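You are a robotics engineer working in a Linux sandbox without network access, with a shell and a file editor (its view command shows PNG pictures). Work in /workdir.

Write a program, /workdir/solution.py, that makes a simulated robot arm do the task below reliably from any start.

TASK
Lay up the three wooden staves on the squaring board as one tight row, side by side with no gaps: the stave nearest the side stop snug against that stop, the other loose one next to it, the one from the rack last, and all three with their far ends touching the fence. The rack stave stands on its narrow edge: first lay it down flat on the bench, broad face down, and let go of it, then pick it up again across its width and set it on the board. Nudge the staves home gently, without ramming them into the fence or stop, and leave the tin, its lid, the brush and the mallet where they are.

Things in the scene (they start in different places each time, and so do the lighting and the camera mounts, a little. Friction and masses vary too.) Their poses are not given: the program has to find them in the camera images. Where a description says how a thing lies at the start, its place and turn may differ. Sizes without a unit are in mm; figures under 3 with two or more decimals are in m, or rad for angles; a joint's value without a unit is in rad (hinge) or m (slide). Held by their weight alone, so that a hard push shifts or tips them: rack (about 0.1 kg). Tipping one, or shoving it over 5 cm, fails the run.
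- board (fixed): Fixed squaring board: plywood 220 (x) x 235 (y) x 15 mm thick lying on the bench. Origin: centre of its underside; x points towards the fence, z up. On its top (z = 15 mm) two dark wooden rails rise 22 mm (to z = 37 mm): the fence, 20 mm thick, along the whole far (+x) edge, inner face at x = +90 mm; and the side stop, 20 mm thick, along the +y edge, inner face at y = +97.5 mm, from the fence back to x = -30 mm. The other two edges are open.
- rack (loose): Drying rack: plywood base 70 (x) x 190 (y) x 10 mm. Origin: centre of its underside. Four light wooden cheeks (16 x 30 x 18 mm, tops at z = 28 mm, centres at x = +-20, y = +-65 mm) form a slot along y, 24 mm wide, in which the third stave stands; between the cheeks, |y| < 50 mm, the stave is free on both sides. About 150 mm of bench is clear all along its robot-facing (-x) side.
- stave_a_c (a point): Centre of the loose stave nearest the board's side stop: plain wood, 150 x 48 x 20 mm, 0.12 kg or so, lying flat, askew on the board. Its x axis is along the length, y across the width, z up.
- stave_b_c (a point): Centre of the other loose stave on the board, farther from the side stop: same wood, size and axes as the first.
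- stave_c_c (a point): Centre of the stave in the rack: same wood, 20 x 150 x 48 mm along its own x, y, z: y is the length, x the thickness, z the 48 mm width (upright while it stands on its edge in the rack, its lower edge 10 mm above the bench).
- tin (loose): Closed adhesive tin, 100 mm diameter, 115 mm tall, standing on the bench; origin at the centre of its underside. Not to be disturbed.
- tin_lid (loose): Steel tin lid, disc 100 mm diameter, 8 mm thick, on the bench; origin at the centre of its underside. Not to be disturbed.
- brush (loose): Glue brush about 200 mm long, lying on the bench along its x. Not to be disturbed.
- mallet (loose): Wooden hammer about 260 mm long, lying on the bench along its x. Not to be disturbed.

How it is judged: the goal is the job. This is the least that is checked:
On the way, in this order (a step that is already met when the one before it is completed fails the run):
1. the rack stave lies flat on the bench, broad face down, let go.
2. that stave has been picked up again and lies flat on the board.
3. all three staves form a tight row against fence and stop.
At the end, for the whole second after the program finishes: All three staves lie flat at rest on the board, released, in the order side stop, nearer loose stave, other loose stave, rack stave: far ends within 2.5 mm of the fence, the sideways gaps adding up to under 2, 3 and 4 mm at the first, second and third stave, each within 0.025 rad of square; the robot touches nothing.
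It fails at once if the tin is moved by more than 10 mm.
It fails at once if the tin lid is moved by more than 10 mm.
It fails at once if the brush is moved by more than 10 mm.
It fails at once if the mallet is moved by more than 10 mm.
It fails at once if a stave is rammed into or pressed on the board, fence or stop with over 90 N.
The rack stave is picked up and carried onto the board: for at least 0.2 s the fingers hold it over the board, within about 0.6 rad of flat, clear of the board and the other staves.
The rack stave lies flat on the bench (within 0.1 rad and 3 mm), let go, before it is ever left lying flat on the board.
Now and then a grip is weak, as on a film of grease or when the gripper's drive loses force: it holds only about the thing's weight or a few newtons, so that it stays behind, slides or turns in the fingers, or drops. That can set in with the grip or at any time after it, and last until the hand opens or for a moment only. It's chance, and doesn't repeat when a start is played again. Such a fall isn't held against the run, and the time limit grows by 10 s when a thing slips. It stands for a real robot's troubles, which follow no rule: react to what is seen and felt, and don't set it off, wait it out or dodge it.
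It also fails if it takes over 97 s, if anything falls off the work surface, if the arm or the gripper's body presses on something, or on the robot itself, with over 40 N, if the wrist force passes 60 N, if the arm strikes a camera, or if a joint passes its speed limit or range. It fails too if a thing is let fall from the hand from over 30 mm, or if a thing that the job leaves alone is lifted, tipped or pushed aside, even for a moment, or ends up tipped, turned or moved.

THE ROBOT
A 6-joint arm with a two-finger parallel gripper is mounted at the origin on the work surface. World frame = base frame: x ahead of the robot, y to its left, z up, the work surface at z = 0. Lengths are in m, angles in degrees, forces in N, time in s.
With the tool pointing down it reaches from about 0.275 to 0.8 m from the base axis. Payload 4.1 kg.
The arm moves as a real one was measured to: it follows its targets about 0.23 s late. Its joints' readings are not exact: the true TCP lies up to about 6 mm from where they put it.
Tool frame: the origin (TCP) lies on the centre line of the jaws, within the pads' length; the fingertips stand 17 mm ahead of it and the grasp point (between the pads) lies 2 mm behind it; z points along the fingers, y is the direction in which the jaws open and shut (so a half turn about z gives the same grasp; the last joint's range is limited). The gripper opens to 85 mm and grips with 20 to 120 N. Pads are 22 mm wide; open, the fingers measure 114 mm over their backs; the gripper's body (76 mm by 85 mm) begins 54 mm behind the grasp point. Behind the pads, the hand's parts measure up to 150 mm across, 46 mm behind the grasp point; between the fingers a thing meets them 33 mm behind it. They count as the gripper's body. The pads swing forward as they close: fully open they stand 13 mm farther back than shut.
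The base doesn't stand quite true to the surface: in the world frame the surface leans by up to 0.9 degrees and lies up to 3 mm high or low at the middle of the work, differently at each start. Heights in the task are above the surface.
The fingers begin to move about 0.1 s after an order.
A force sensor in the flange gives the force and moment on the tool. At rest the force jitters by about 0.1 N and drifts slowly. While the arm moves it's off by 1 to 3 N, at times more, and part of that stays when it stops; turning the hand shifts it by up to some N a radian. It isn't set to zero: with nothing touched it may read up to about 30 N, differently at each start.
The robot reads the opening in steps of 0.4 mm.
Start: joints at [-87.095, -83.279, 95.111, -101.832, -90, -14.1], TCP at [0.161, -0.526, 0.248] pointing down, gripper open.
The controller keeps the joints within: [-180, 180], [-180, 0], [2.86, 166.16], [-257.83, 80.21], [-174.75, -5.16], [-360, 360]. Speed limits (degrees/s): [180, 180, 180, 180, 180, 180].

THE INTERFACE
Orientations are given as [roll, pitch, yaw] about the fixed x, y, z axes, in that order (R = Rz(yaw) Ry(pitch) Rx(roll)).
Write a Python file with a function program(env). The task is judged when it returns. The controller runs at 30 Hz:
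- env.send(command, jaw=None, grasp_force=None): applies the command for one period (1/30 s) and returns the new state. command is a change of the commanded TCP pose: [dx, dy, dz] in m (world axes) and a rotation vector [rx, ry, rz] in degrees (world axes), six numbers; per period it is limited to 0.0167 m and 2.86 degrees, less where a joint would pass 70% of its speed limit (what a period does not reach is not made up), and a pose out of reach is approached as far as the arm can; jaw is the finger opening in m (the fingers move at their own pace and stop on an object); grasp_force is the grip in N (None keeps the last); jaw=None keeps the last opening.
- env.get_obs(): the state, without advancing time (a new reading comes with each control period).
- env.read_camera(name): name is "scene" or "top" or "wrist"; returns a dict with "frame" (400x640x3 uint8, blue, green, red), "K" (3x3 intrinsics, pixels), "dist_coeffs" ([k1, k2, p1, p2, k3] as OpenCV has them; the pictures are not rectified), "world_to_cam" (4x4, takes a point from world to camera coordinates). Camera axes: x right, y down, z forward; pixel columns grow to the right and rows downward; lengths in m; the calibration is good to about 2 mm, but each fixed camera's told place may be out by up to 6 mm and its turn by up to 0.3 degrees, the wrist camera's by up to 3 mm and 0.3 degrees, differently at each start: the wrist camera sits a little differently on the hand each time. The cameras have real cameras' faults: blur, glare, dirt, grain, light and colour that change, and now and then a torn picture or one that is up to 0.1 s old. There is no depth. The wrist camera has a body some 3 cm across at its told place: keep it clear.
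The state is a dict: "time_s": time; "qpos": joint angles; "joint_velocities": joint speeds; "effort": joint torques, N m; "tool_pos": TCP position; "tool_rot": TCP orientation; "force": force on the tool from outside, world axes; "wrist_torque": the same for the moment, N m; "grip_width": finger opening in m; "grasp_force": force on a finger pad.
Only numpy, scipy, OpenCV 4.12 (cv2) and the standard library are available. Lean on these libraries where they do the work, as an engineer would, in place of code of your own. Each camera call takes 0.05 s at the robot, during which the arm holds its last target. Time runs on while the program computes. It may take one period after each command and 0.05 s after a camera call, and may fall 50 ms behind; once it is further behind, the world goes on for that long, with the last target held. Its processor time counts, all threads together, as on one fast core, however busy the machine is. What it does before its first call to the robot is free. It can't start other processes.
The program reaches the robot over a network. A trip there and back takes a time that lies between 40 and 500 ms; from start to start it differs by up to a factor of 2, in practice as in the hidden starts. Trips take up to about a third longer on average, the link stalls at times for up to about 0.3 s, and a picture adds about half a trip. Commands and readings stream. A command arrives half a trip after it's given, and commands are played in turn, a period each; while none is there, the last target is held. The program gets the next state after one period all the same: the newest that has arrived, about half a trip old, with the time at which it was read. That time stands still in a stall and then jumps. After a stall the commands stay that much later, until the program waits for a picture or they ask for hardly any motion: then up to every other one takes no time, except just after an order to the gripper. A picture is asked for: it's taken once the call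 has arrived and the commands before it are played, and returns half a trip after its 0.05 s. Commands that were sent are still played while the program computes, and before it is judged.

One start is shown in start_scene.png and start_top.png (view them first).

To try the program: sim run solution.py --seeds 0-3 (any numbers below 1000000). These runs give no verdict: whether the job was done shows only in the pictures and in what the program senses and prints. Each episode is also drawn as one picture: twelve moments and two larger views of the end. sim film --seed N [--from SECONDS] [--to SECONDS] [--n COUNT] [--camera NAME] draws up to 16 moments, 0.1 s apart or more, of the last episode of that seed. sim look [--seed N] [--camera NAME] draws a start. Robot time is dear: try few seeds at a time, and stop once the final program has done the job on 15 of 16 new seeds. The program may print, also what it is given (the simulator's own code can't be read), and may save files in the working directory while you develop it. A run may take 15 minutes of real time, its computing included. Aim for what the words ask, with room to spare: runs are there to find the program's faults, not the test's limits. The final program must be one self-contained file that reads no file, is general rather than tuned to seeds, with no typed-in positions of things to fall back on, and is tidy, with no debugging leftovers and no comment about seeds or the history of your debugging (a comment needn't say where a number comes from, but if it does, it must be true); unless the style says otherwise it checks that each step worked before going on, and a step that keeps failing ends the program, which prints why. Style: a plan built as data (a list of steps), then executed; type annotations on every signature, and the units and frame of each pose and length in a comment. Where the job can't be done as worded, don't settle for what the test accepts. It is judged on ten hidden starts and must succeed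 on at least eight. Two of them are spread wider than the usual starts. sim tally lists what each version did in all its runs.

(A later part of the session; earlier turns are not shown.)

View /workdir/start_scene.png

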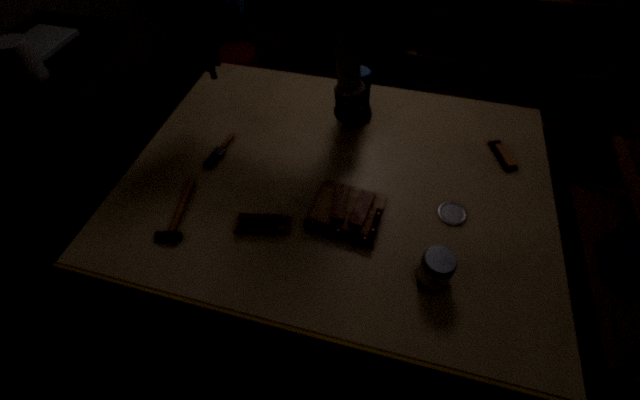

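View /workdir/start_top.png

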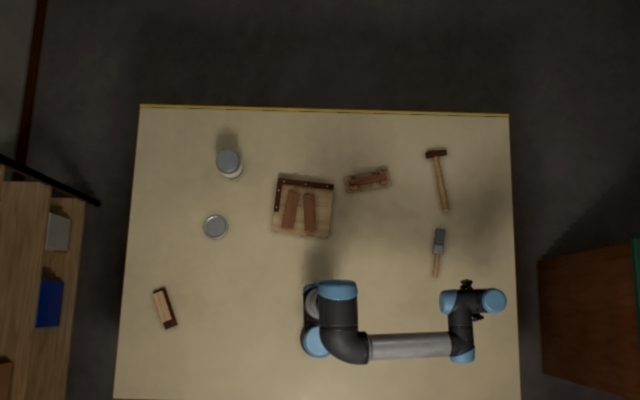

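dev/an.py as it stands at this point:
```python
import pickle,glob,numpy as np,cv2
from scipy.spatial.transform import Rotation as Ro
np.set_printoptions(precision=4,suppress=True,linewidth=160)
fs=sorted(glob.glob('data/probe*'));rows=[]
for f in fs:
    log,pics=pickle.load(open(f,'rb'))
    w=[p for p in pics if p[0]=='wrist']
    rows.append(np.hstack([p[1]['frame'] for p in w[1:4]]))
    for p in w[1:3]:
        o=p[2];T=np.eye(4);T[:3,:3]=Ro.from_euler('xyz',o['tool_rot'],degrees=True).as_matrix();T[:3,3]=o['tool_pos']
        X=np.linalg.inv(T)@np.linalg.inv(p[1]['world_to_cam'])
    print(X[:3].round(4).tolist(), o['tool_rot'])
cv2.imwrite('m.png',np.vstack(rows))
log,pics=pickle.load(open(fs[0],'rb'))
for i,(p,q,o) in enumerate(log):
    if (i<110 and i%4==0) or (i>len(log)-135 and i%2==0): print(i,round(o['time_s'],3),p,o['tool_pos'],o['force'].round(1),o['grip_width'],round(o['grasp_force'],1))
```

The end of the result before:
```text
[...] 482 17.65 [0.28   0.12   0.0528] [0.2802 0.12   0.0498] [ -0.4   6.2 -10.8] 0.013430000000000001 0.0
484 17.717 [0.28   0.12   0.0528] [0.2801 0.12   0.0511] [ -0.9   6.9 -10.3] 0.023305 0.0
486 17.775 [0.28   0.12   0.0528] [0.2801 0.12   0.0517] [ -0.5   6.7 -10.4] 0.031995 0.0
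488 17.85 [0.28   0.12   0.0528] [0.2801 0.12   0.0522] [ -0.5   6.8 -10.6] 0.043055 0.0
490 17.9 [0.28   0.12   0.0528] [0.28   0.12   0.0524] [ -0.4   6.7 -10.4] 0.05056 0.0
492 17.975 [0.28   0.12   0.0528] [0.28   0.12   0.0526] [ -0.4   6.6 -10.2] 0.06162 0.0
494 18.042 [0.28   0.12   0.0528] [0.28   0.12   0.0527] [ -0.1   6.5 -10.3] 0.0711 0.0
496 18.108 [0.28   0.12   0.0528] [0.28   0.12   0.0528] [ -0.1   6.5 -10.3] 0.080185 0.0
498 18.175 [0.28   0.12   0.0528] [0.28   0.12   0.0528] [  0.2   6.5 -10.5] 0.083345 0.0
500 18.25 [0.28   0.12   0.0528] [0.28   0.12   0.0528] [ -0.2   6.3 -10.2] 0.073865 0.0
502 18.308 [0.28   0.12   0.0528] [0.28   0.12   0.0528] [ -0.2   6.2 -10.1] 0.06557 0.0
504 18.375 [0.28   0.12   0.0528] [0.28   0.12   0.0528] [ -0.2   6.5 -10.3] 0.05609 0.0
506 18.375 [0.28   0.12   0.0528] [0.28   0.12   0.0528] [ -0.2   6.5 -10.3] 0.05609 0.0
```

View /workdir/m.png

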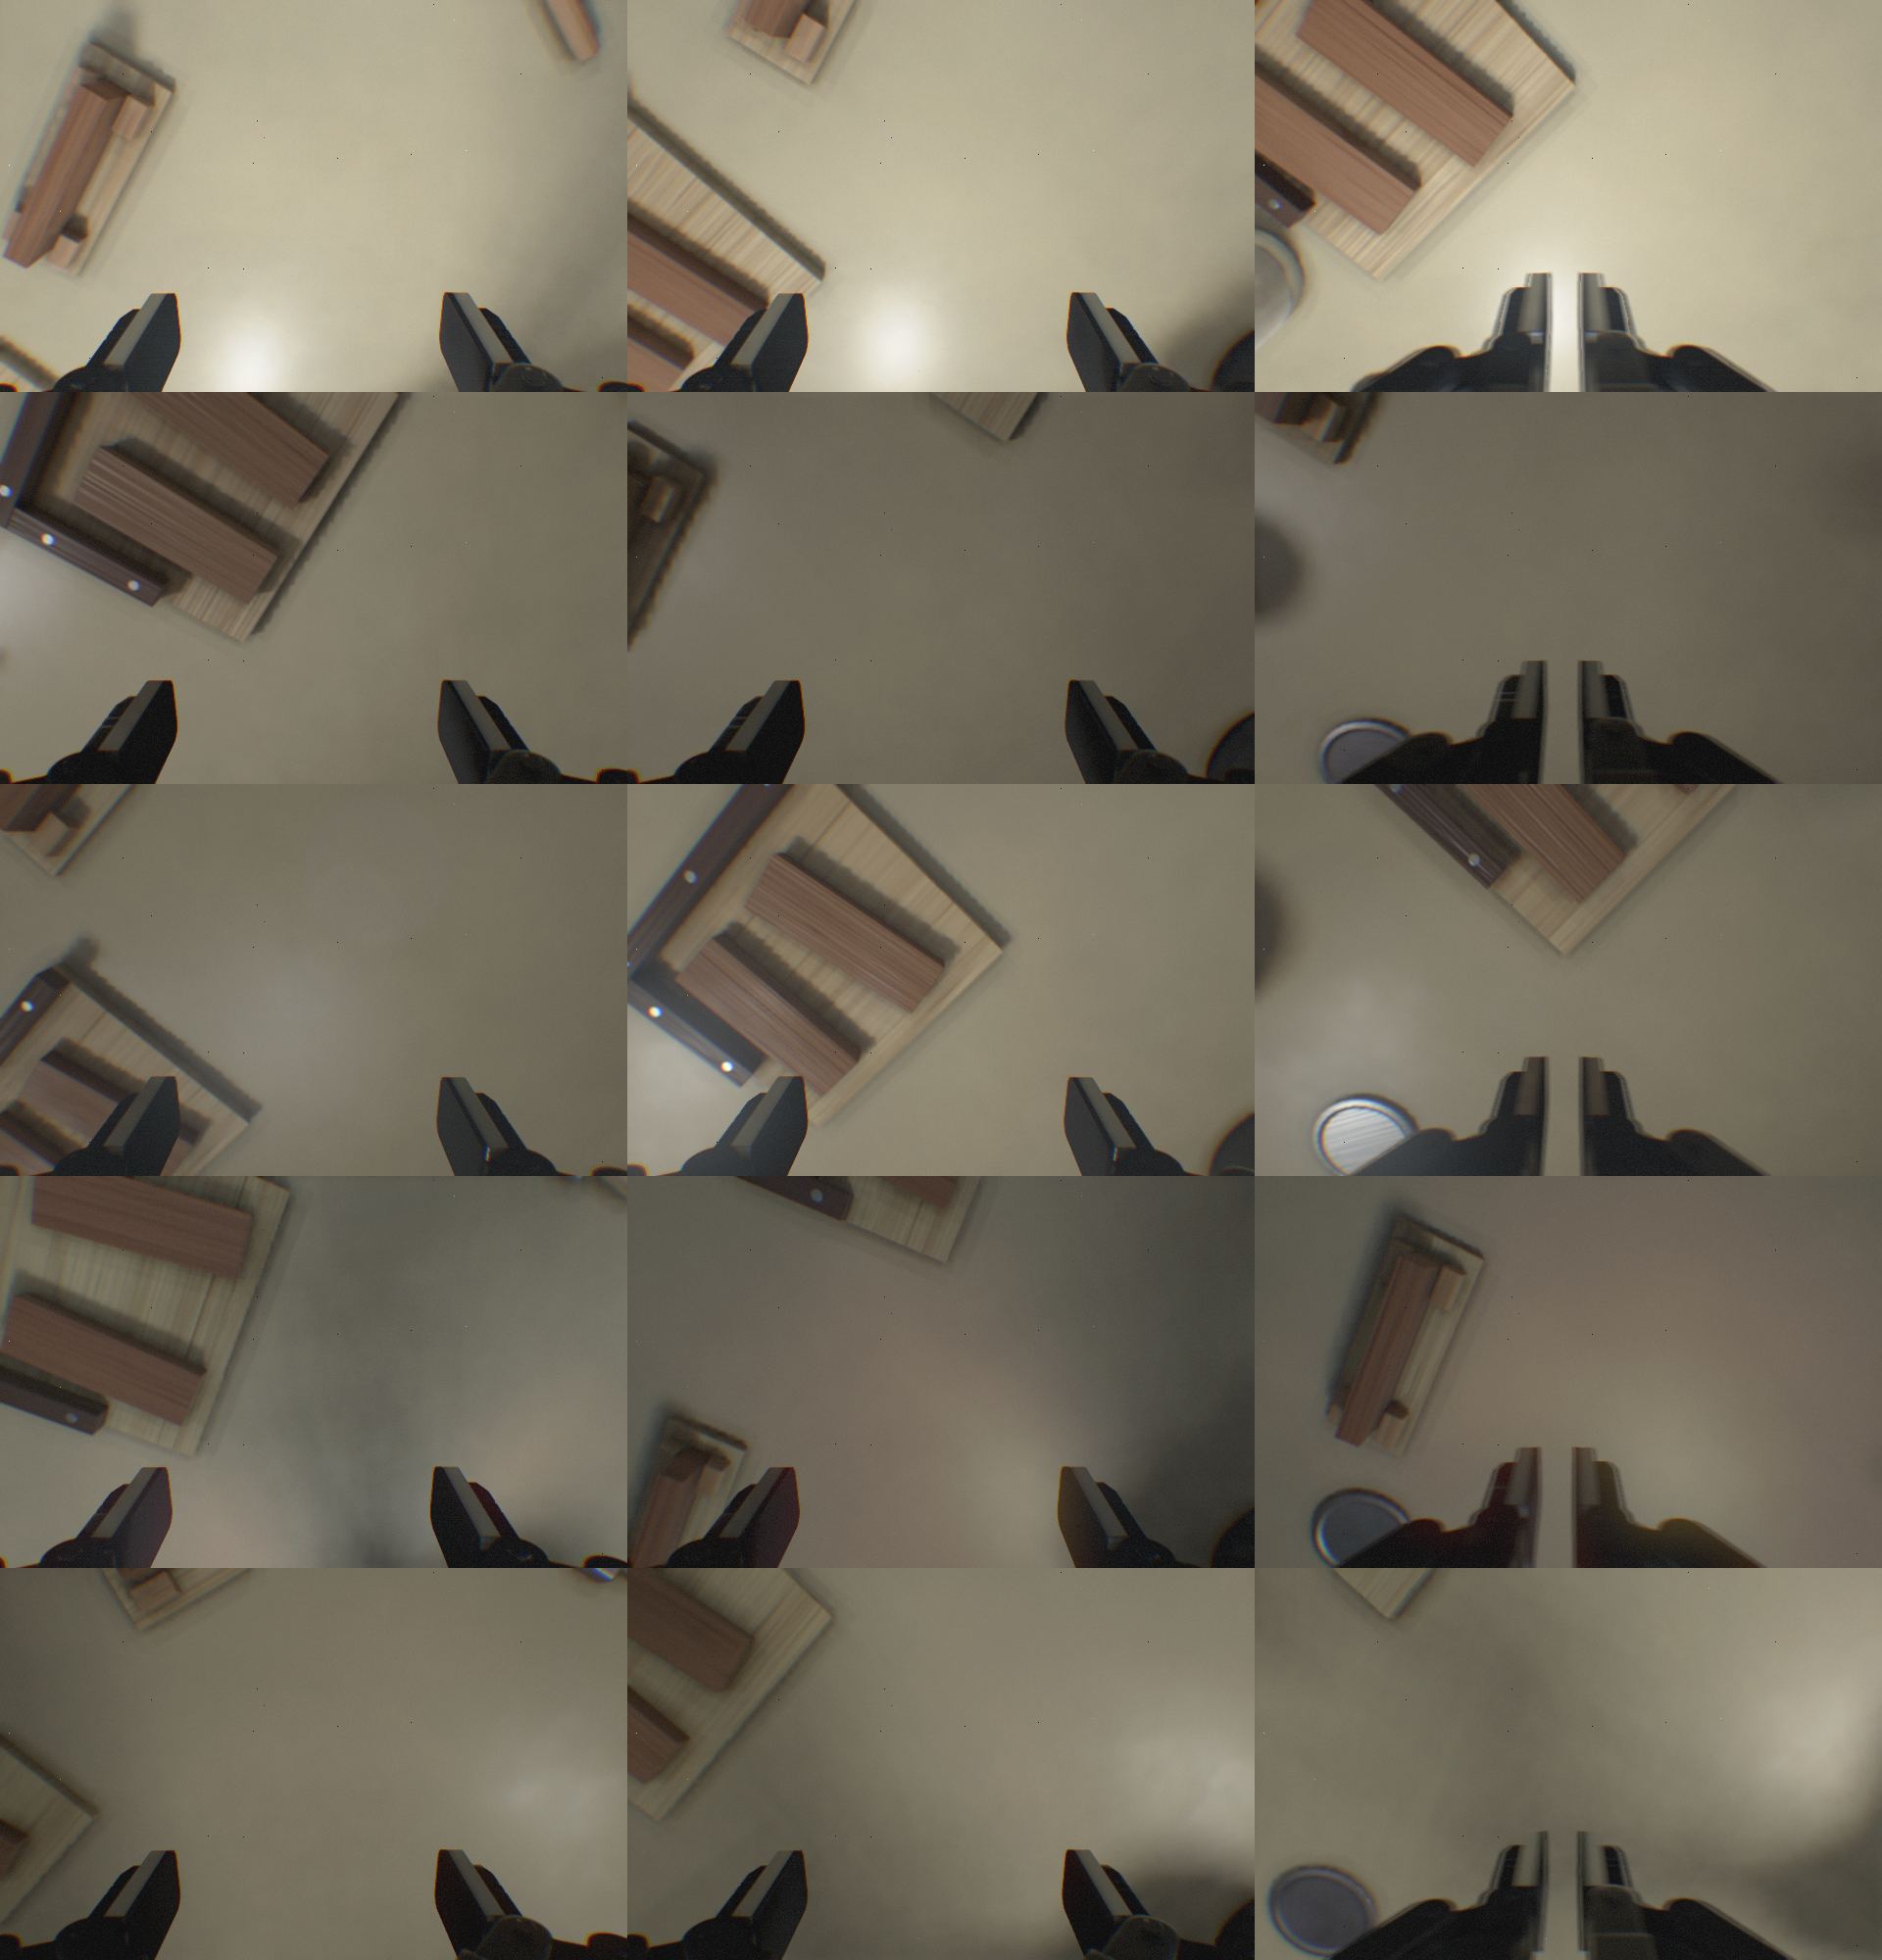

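```bash
cd /workdir; mkdir -p tops; for s in $(seq 0 47); do p=$(sim look --seed $s --camera top | sed 's/picture: //'); mv $p tops/$s.png; done; python3 -c "
import cv2,numpy as np
im=[cv2.imread(f'tops/{i}.png')[110:290,160:480] for i in range(48)]
cv2.imwrite('m.png',np.vstack([np.hstack(im[i:i+6]) for i in range(0,48,6)]))"
cat > dev/id.py <<'E'
import pickle,glob,numpy as np
from scipy.optimize import least_squares
from scipy import signal
for f in sorted(glob.glob('data/probe*')):
    log,pics=pickle.load(open(f,'rb'))
    n=77;c=np.array([l[0][1] for l in log[78:126]]);m=np.array([l[2]['tool_pos'][1] for l in log[78:126]]);t=np.array([l[2]['time_s'] for l in log[78:126]])
    tt=np.arange(0,2.5,.002);u=np.interp(tt,np.arange(len(c))/30,c)-c[0]
    def r(x):
        y=u
        for tau in x[1:]: a=np.exp(-.002/max(tau,1e-4)); y=signal.lfilter([1-a],[1,-a],y)
        return np.interp(t-t[0]-x[0],tt,y)+c[0]-m
    s=least_squares(r,[.1,.1,.03]);print(s.x,np.abs(s.fun).max())
    print(np.linalg.inv(pics[0][1]['world_to_cam'])[:3].round(3).tolist())
E
python3 dev/id.py
```

View /workdir/m.png

```text
[0.13665231 0.10084779 0.10087789] 0.0007245316095062793
[[-0.007, -0.983, 0.185, 0.137], [-1.0, 0.009, 0.007, -0.026], [-0.008, -0.185, -0.983, 2.203]]
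[0.12326789 0.09695082 0.09692895] 0.0007065580473263056
[[0.023, -0.982, 0.186, 0.11], [-1.0, -0.022, 0.008, -0.007], [-0.004, -0.186, -0.983, 2.219]]
[0.15293653 0.10160773 0.10158926] 0.0013190612015429315
[[0.012, -0.982, 0.19, 0.123], [-1.0, -0.013, -0.003, -0.004], [0.005, -0.19, -0.982, 2.227]]
[0.14934777 0.09640665 0.09640858] 0.000705079135952219
[[-0.02, -0.984, 0.176, 0.145], [-1.0, 0.021, 0.001, 0.004], [-0.004, -0.176, -0.984, 2.227]]
[0.05129019 0.21105624 0.21103868] 0.012435962130173978
[[0.013, -0.983, 0.182, 0.14], [-1.0, -0.012, 0.007, -0.004], [-0.005, -0.182, -0.983, 2.23]]
```

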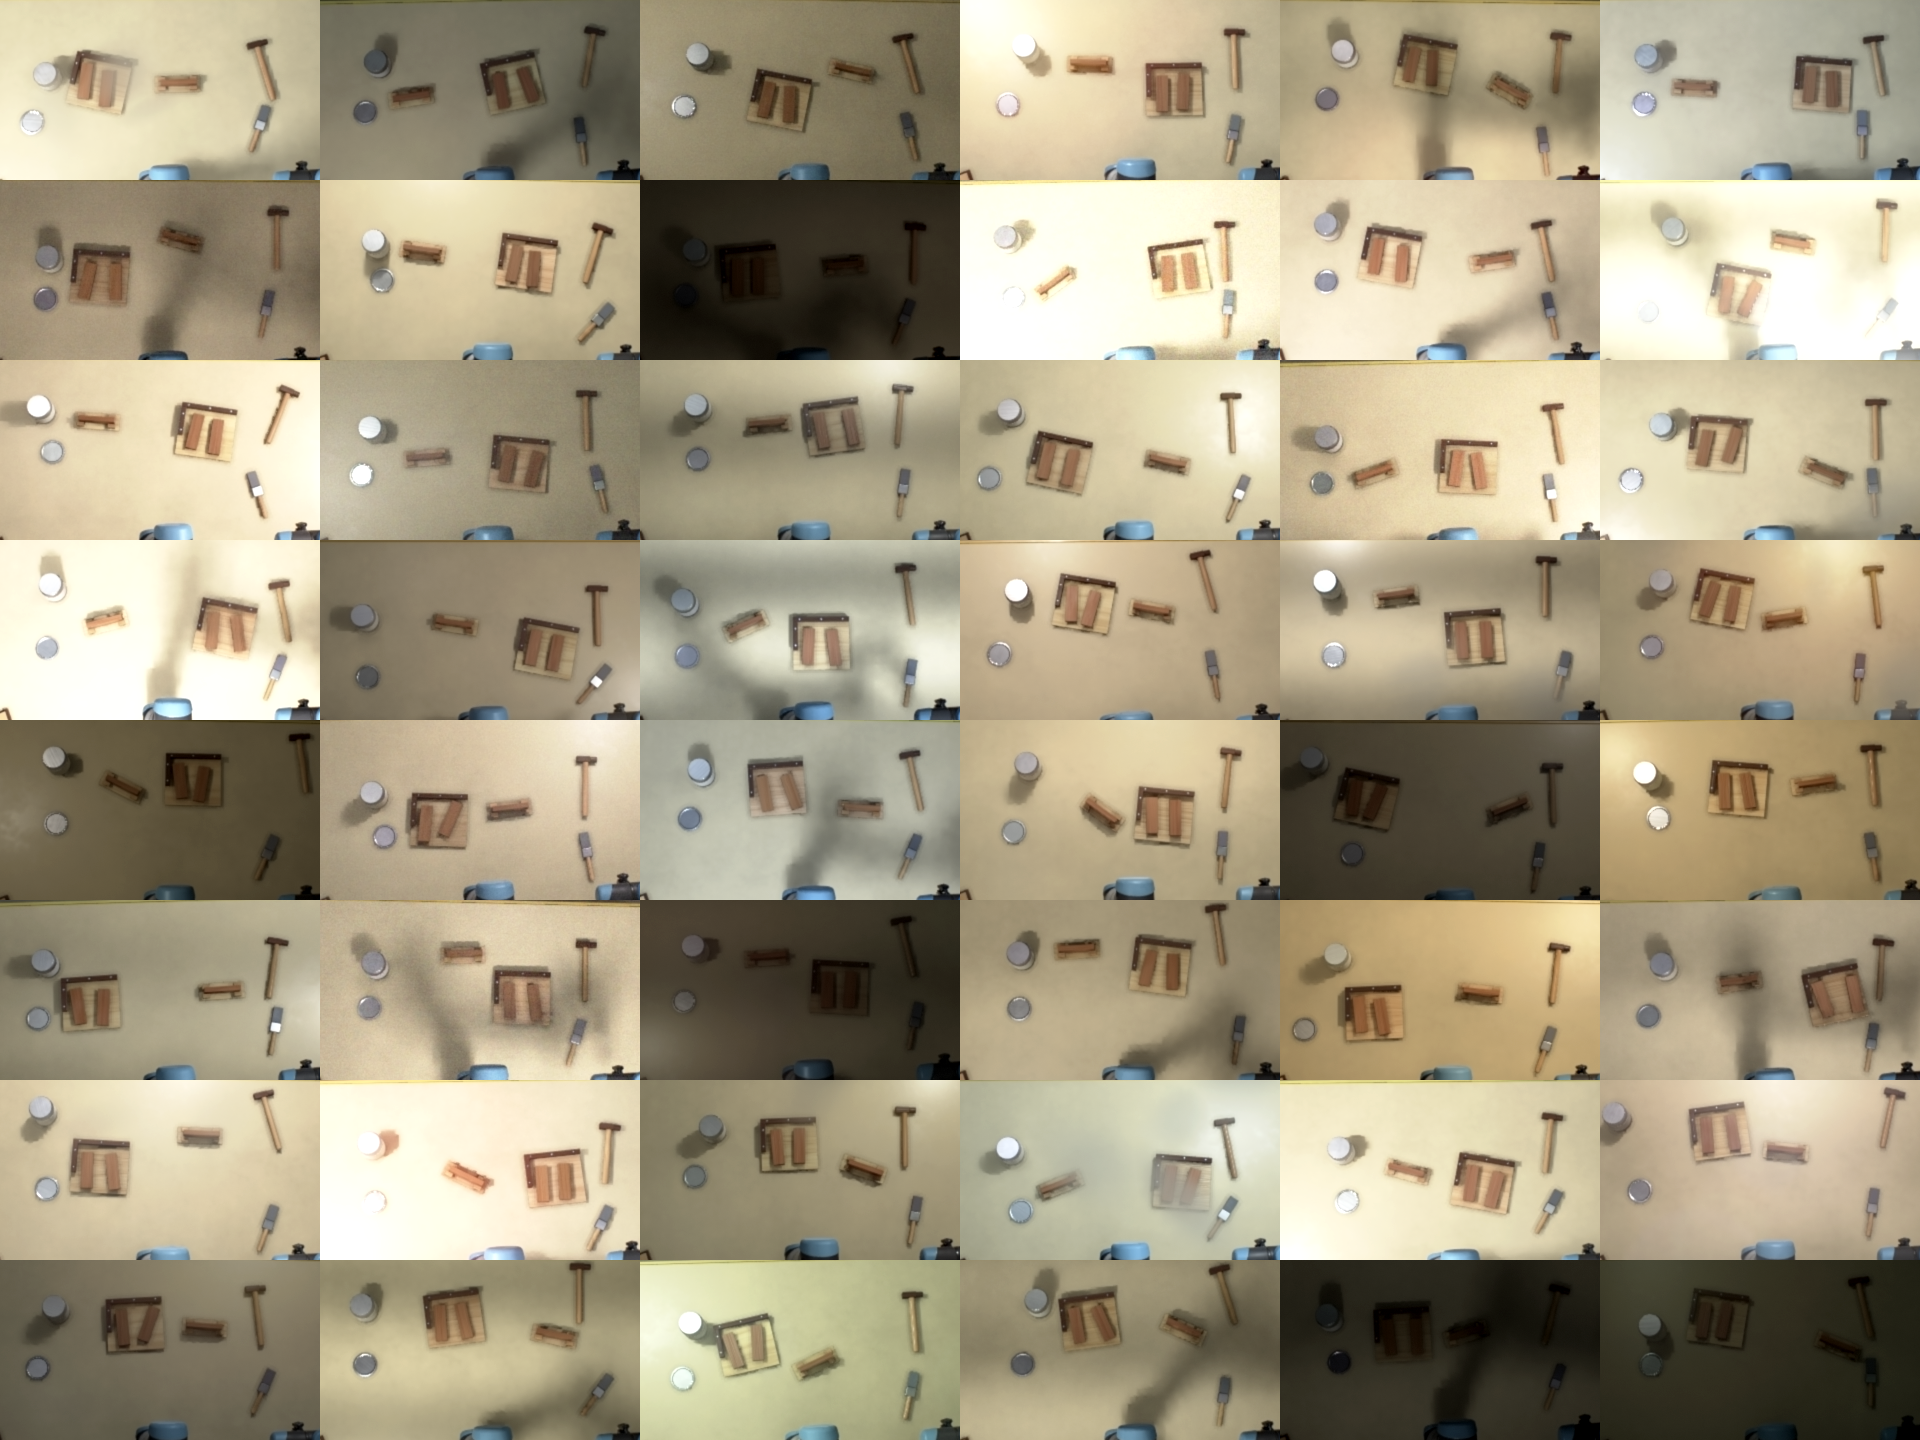

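```bash
cd /workdir; cat > dev/head.py <<'E'
"""Lay up three staves as one tight row on the squaring board.

Units are metres, radians, newtons and seconds. A Pose is a 4x4 matrix that takes points from a
thing's own frame to the world (= robot base) frame, unless its comment names another frame.
Stave frame, for all three staves: x along the length, y across the width, z through the thickness.
"""
from __future__ import annotations

import itertools
from dataclasses import dataclass, field
from typing import Any, Callable, Optional, Sequence

import cv2
import numpy as np
from scipy.optimize import least_squares
from scipy.spatial.transform import Rotation

Vec = np.ndarray
Pose = np.ndarray
Box = tuple[Vec, Vec]  # centre and half sizes (m) in the frame of the thing it belongs to

# ---------------------------------------------------------------------------------------------
# Geometry of the things (m)
# ---------------------------------------------------------------------------------------------
LENGTH, WIDTH, THICK = 0.150, 0.048, 0.020  # stave, along its x, y, z
BOARD_TOP, FENCE_X, STOP_Y = 0.015, 0.090, 0.0975  # board frame: deck and the rails' inner faces
RACK_FLOOR, RACK_HALF_X = 0.010, 0.035  # rack frame: top and half width of its base


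def box(x: Sequence[float], y: Sequence[float], z: Sequence[float]) -> Box:
    """Box from its (low, high) limits (m) on each axis."""
    limits = np.array([x, y, z], float)
    return limits.mean(1), np.abs(limits[:, 1] - limits[:, 0]) / 2


STAVE = box((-LENGTH / 2, LENGTH / 2), (-WIDTH / 2, WIDTH / 2), (-THICK / 2, THICK / 2))
DECK = box((-0.110, 0.110), (-0.1175, 0.1175), (0, BOARD_TOP))
FENCE = box((FENCE_X, 0.110), (-0.1175, 0.1175), (BOARD_TOP, 0.037))
STOP = box((-0.030, FENCE_X), (STOP_Y, 0.1175), (BOARD_TOP, 0.037))
RACK_BASE = box((-RACK_HALF_X, RACK_HALF_X), (-0.095, 0.095), (0, RACK_FLOOR))
CHEEKS = [box((x - 0.008, x + 0.008), (y - 0.015, y + 0.015), (RACK_FLOOR, 0.028))
          for x in (-0.020, 0.020) for y in (-0.065, 0.065)]
UP = np.array([0.0, 0.0, 1.0])


class StepFailed(Exception):
    """A step's check did not pass; the message says why."""


def pose(xyz: Sequence[float] = (0, 0, 0), roll: float = 0, pitch: float = 0, yaw: float = 0) -> Pose:
    """Pose from a position (m) and angles (rad) about the fixed x, y, z axes."""
    matrix = np.eye(4)
    matrix[:3, :3] = Rotation.from_euler("xyz", [roll, pitch, yaw]).as_matrix()
    matrix[:3, 3] = xyz
    return matrix


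def twist(delta: Sequence[float]) -> Pose:
    """Pose from a translation (m) followed by a rotation vector (rad)."""
    matrix = np.eye(4)
    matrix[:3, :3] = cv2.Rodrigues(np.array(delta[3:], float))[0]
    matrix[:3, 3] = delta[:3]
    return matrix


def shifted(frame: Pose, offset: Vec) -> Pose:
    """The pose moved by an offset (m, world axes)."""
    moved = frame.copy()
    moved[:3, 3] += offset
    return moved


def apply(frame: Pose, points: Any) -> Vec:
    """Points (m) of a frame, expressed in its parent frame."""
    return np.asarray(points, float) @ frame[:3, :3].T + frame[:3, 3]


def relative(base: Pose, frame: Pose) -> Pose:
    """A world pose expressed in the frame `base`."""
    return np.linalg.inv(base) @ frame


def yaw_of(frame: Pose) -> float:
    """Heading (rad) of the frame's x axis about the parent's z."""
    return float(np.arctan2(frame[1, 0], frame[0, 0]))


def corners(solid: Box) -> Vec:
    """The box's eight corners (m) in its thing's frame."""
    return solid[0] + solid[1] * np.array(list(itertools.product((-1, 1), repeat=3)))


IN_RACK = pose((0, 0, RACK_FLOOR + WIDTH / 2), roll=np.pi / 2, yaw=np.pi / 2)  # stave, rack frame

E
cat > dev/vis1.py <<'E'

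# ---------------------------------------------------------------------------------------------
# Vision: pictures, and the coarse search by templates
# ---------------------------------------------------------------------------------------------
class View:
    """One picture with its calibration; `mount` (camera frame) corrects the told camera pose."""

    def __init__(self, shot: dict[str, Any], mount: Optional[Pose] = None) -> None:
        self.K = np.array(shot["K"], float)
        self.dist = np.array(shot["dist_coeffs"], float).ravel()
        self.camera = np.linalg.inv(np.array(shot["world_to_cam"], float))  # camera pose, world
        if mount is not None:
            self.camera = self.camera @ mount
        clean = cv2.medianBlur(np.ascontiguousarray(shot["frame"]), 3).astype(np.float32)
        floor = 0.04 * float(np.median(clean)) + 1.0  # keeps the logarithm calm in the darks
        self.colour = np.log(cv2.GaussianBlur(clean, (0, 0), 0.7) + floor)
        self.redness = self.colour[..., 2] - self.colour[..., 1]
        self.darkness = -self.colour[..., 1]

    def project(self, points: Vec) -> Vec:
        """Pixels (column, row) of world points (m)."""
        local = (points - self.camera[:3, 3]) @ self.camera[:3, :3]
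        depth = np.maximum(local[..., 2], 1e-3)
        x, y = np.clip(local[..., 0] / depth, -1.5, 1.5), np.clip(local[..., 1] / depth, -1.5, 1.5)
        k1, k2, p1, p2, k3 = self.dist
        r2 = x * x + y * y
        gain = 1 + r2 * (k1 + r2 * (k2 + r2 * k3))
        u = x * gain + 2 * p1 * x * y + p2 * (r2 + 2 * x * x)
        v = y * gain + p1 * (r2 + 2 * y * y) + 2 * p2 * x * y
        return np.stack([self.K[0, 0] * u + self.K[0, 2], self.K[1, 1] * v + self.K[1, 2]], -1)


def sample(image: Vec, pixels: Vec) -> Vec:
    """The image's values at a 2-D array of pixels (column, row)."""
    return cv2.remap(image, pixels.astype(np.float32), None, cv2.INTER_LINEAR,
                     borderMode=cv2.BORDER_REPLICATE)


def grid(half_x: float, half_y: float, cell: float) -> Vec:
    """Points (m) of a centred grid in a frame's xy plane; rows run along x, columns along y."""
    nx, ny = round(half_x / cell), round(half_y / cell)
    x, y = np.meshgrid(np.arange(-nx, nx + 1) * cell, np.arange(-ny, ny + 1) * cell, indexing="ij")
    return np.stack([x, y, np.zeros_like(x)], -1)


def template(patches: Sequence[tuple[Box, float]], half: float, cell: float, yaw: float) -> Vec:
    """Plan of boxes painted with their values and turned by yaw (rad), `half` (m) about the origin."""
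    points = apply(pose(yaw=-yaw), grid(half, half, cell))[..., :2]
    plan = np.zeros(points.shape[:2], np.float32)
    for (centre, size), value in patches:
        cover = np.clip((size[:2] - np.abs(points - centre[:2])) / cell + 0.5, 0, 1).prod(-1)
        plan += cover * (value - plan)
    return plan


def search(view: View, image: Vec, plane: Pose, reach: tuple[float, float], cell: float,
           yaws: Vec, kernel: Callable[[float], Vec], allowed: Optional[Callable[[Vec], Vec]] = None,
           ) -> tuple[Pose, float]:
    """Best pose and score of a kernel slid and turned (rad) over the picture rectified on a plane.

    The plane's pose is in the world; reach (m, along its x and y) bounds the slide, and `allowed`
    tells which world points may be the answer.
    """
    margin = (len(kernel(0.0)) // 2) * cell
    reach = (round(reach[0] / cell) * cell, round(reach[1] / cell) * cell)
    plan = sample(image, view.project(apply(plane, grid(reach[0] + margin, reach[1] + margin, cell))))
    places = grid(*reach, cell)
    penalty = 0.0 if allowed is None else 1e3 * ~allowed(apply(plane, places))
    best = (plane, -np.inf)
    for yaw in yaws:
        scores = cv2.matchTemplate(plan, kernel(yaw), cv2.TM_CCORR) - penalty
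        index = np.unravel_index(np.argmax(scores), scores.shape)
        if scores[index] > best[1]:
            best = (plane @ pose(places[index], yaw=yaw), float(scores[index]))
    return best


def contrast(inside: Sequence[Box], rim: float, half: float, cell: float) -> Callable[[float], Vec]:
    """Kernel, by yaw, for the mean over the boxes less the mean over a rim (m) around them."""
    def kernel(yaw: float) -> Vec:
        core = template([(solid, 1.0) for solid in inside], half, cell, yaw)
        ring = template([((centre, size + rim), 1.0) for centre, size in inside], half, cell, yaw) - core
        return core / core.sum() - ring / ring.sum()
    return kernel


def in_reach(points: Vec) -> Vec:
    """Which world points (m) the downward tool can work on."""
    radius = np.hypot(points[..., 0], points[..., 1])
    return (radius > 0.30) & (radius < 0.80)


def spot_board(top: View) -> Pose:
    """Rough board pose (world) from the top camera: the dark L of the rails around reddish wood."""
    cell, half = 0.005, 0.18
    rails = contrast([FENCE, STOP], 0.015, half, cell)
    middle = contrast([box((-0.09, 0.06), (-0.06, 0.08), (0, 0))], 0.08, half, cell)
    found, _ = search(top, top.darkness + 2 * top.redness, pose((0.52, 0, 0.035)), (0.27, 0.5), cell,
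                      np.radians(np.arange(-45, 46, 3)), lambda yaw: rails(yaw) + middle(yaw), in_reach)
    return shifted(found, -0.035 * UP)


def spot_rack(top: View, board: Pose) -> Pose:
    """Rough rack pose (world) from the top camera: a red bar across the way, off the board."""
    def off_board(points: Vec) -> Vec:
        local = apply(np.linalg.inv(board), points)
        return in_reach(points) & (np.abs(local[..., :2]).max(-1) > 0.19)

    cell, half = 0.004, 0.12
    bar = contrast([box((-0.014, 0.014), (-0.075, 0.075), (0, 0))], 0.03, half, cell)
    found, _ = search(top, top.redness, pose((0.52, 0, 0.04)), (0.27, 0.5), cell,
                      np.radians(np.arange(-56, 57, 4)), bar, off_board)
    return shifted(found, -0.04 * UP)

E
cat > dev/ttop.py <<'E'
exec(open('dev/head.py').read()+open('dev/vis1.py').read())
import pickle,glob,time
log,pics=pickle.load(open(sorted(glob.glob('data/probe*'))[0],'rb'));c=dict(pics[0][1]);out=[]
cv2.setNumThreads(1)
for i in range(48):
    c['frame']=cv2.imread(f'tops/{i}.png');t=time.process_time();v=View(c);b=spot_board(v);r=spot_rack(v,b);t=time.process_time()-t
    im=cv2.convertScaleAbs(c['frame'],alpha=150/np.median(c['frame'][110:290,160:480]))
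    for P,B in((b,DECK),(b,FENCE),(r,RACK_BASE)):
        cv2.polylines(im,[cv2.convexHull(v.project(apply(P,corners(B))).round().astype(np.int32))],True,(0,255,0))
    out.append(im[110:290,160:480]); print(i,b[:2,3].round(2),round(np.degrees(yaw_of(b))),r[:2,3].round(2),round(np.degrees(yaw_of(r))),round(t,2))
cv2.imwrite('m.png',np.vstack([np.hstack(out[i:i+6]) for i in range(0,48,6)]))
E
python3 dev/ttop.py
```

View /workdir/m.png

```text
0 [0.58 0.24] -12 [ 0.58 -0.09] 0 0.13
1 [ 0.57 -0.15] 12 [0.52 0.27] 12 0.1
2 [0.5  0.07] -12 [ 0.62 -0.23] -16 0.1
3 [ 0.55 -0.24] 0 [0.64 0.11] -4 0.1
4 [0.65 0.05] -12 [ 0.54 -0.3 ] -32 0.1
5 [ 0.57 -0.28] -6 [0.56 0.26] 0 0.1
6 [0.52 0.24] -3 [ 0.68 -0.09] -16 0.1
7 [ 0.57 -0.2 ] -9 [0.62 0.23] -12 0.1
8 [0.54 0.2 ] 3 [ 0.57 -0.19] 4 0.1
9 [ 0.55 -0.26] 9 [0.5  0.26] 36 0.1
10 [0.6 0.2] -12 [ 0.59 -0.24] 8 0.1
11 [0.44 0.08] -12 [ 0.66 -0.14] -12 0.1
12 [ 0.62 -0.2 ] -9 [0.67 0.25] -4 0.1
13 [ 0.48 -0.18] -6 [0.52 0.22] 4 0.1
14 [ 0.64 -0.14] 6 [0.66 0.12] 4 0.1
15 [0.49 0.24] -12 [ 0.49 -0.2 ] -12 0.09
16 [ 0.47 -0.12] -3 [0.45 0.26] 20 0.1
17 [0.57 0.16] -6 [ 0.45 -0.28] -24 0.1
18 [ 0.55 -0.29] -12 [0.58 0.22] 12 0.1
19 [ 0.46 -0.28] -12 [0.57 0.1 ] -8 0.1
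20 [ 0.49 -0.1 ] 0 [0.57 0.21] 24 0.1
21 [0.66 0.14] -9 [ 0.62 -0.14] -12 0.1
22 [ 0.51 -0.16] 3 [0.69 0.17] 8 0.1
23 [0.68 0.14] -12 [ 0.58 -0.11] 4 0.1
24 [ 0.67 -0.16] -3 [0.64 0.14] -28 0.1
25 [0.5  0.16] -3 [ 0.55 -0.13] 4 0.1
26 [0.64 0.08] 3 [ 0.55 -0.26] -4 0.1
27 [ 0.51 -0.2 ] -3 [0.53 0.06] -36 0.1
28 [0.59 0.29] -12 [ 0.55 -0.3 ] 20 0.1
29 [0.64 0.07] -3 [ 0.65 -0.25] 8 0.1
30 [0.49 0.28] 3 [ 0.54 -0.26] 4 0.1
31 [ 0.51 -0.18] -3 [0.7  0.06] 0 0.1
32 [ 0.56 -0.18] -3 [0.68 0.12] 4 0.1
33 [ 0.64 -0.18] -9 [0.72 0.17] 4 0.1
34 [0.45 0.26] 0 [ 0.53 -0.18] -4 0.1
35 [ 0.52 -0.32] 12 [0.58 0.08] 8 0.1
36 [0.56 0.24] -3 [ 0.7  -0.18] 0 0.1
37 [ 0.5  -0.32] 6 [0.52 0.02] -28 0.1
38 [0.65 0.04] 0 [ 0.54 -0.28] -20 0.1
39 [ 0.49 -0.26] -6 [0.48 0.25] 24 0.1
40 [ 0.48 -0.19] -12 [0.54 0.12] -16 0.1
41 [0.71 0.16] 9 [ 0.63 -0.12] -8 0.1
42 [0.65 0.1 ] 0 [ 0.64 -0.19] -8 0.09
43 [0.68 0.1 ] 6 [ 0.6  -0.32] -12 0.1
44 [0.57 0.2 ] 12 [ 0.49 -0.08] 24 0.1
45 [0.67 0.11] 9 [ 0.64 -0.28] -28 0.1
46 [0.61 0.14] 3 [ 0.62 -0.12] 8 0.1
47 [0.68 0.16] -9 [ 0.56 -0.34] -24 0.1
```

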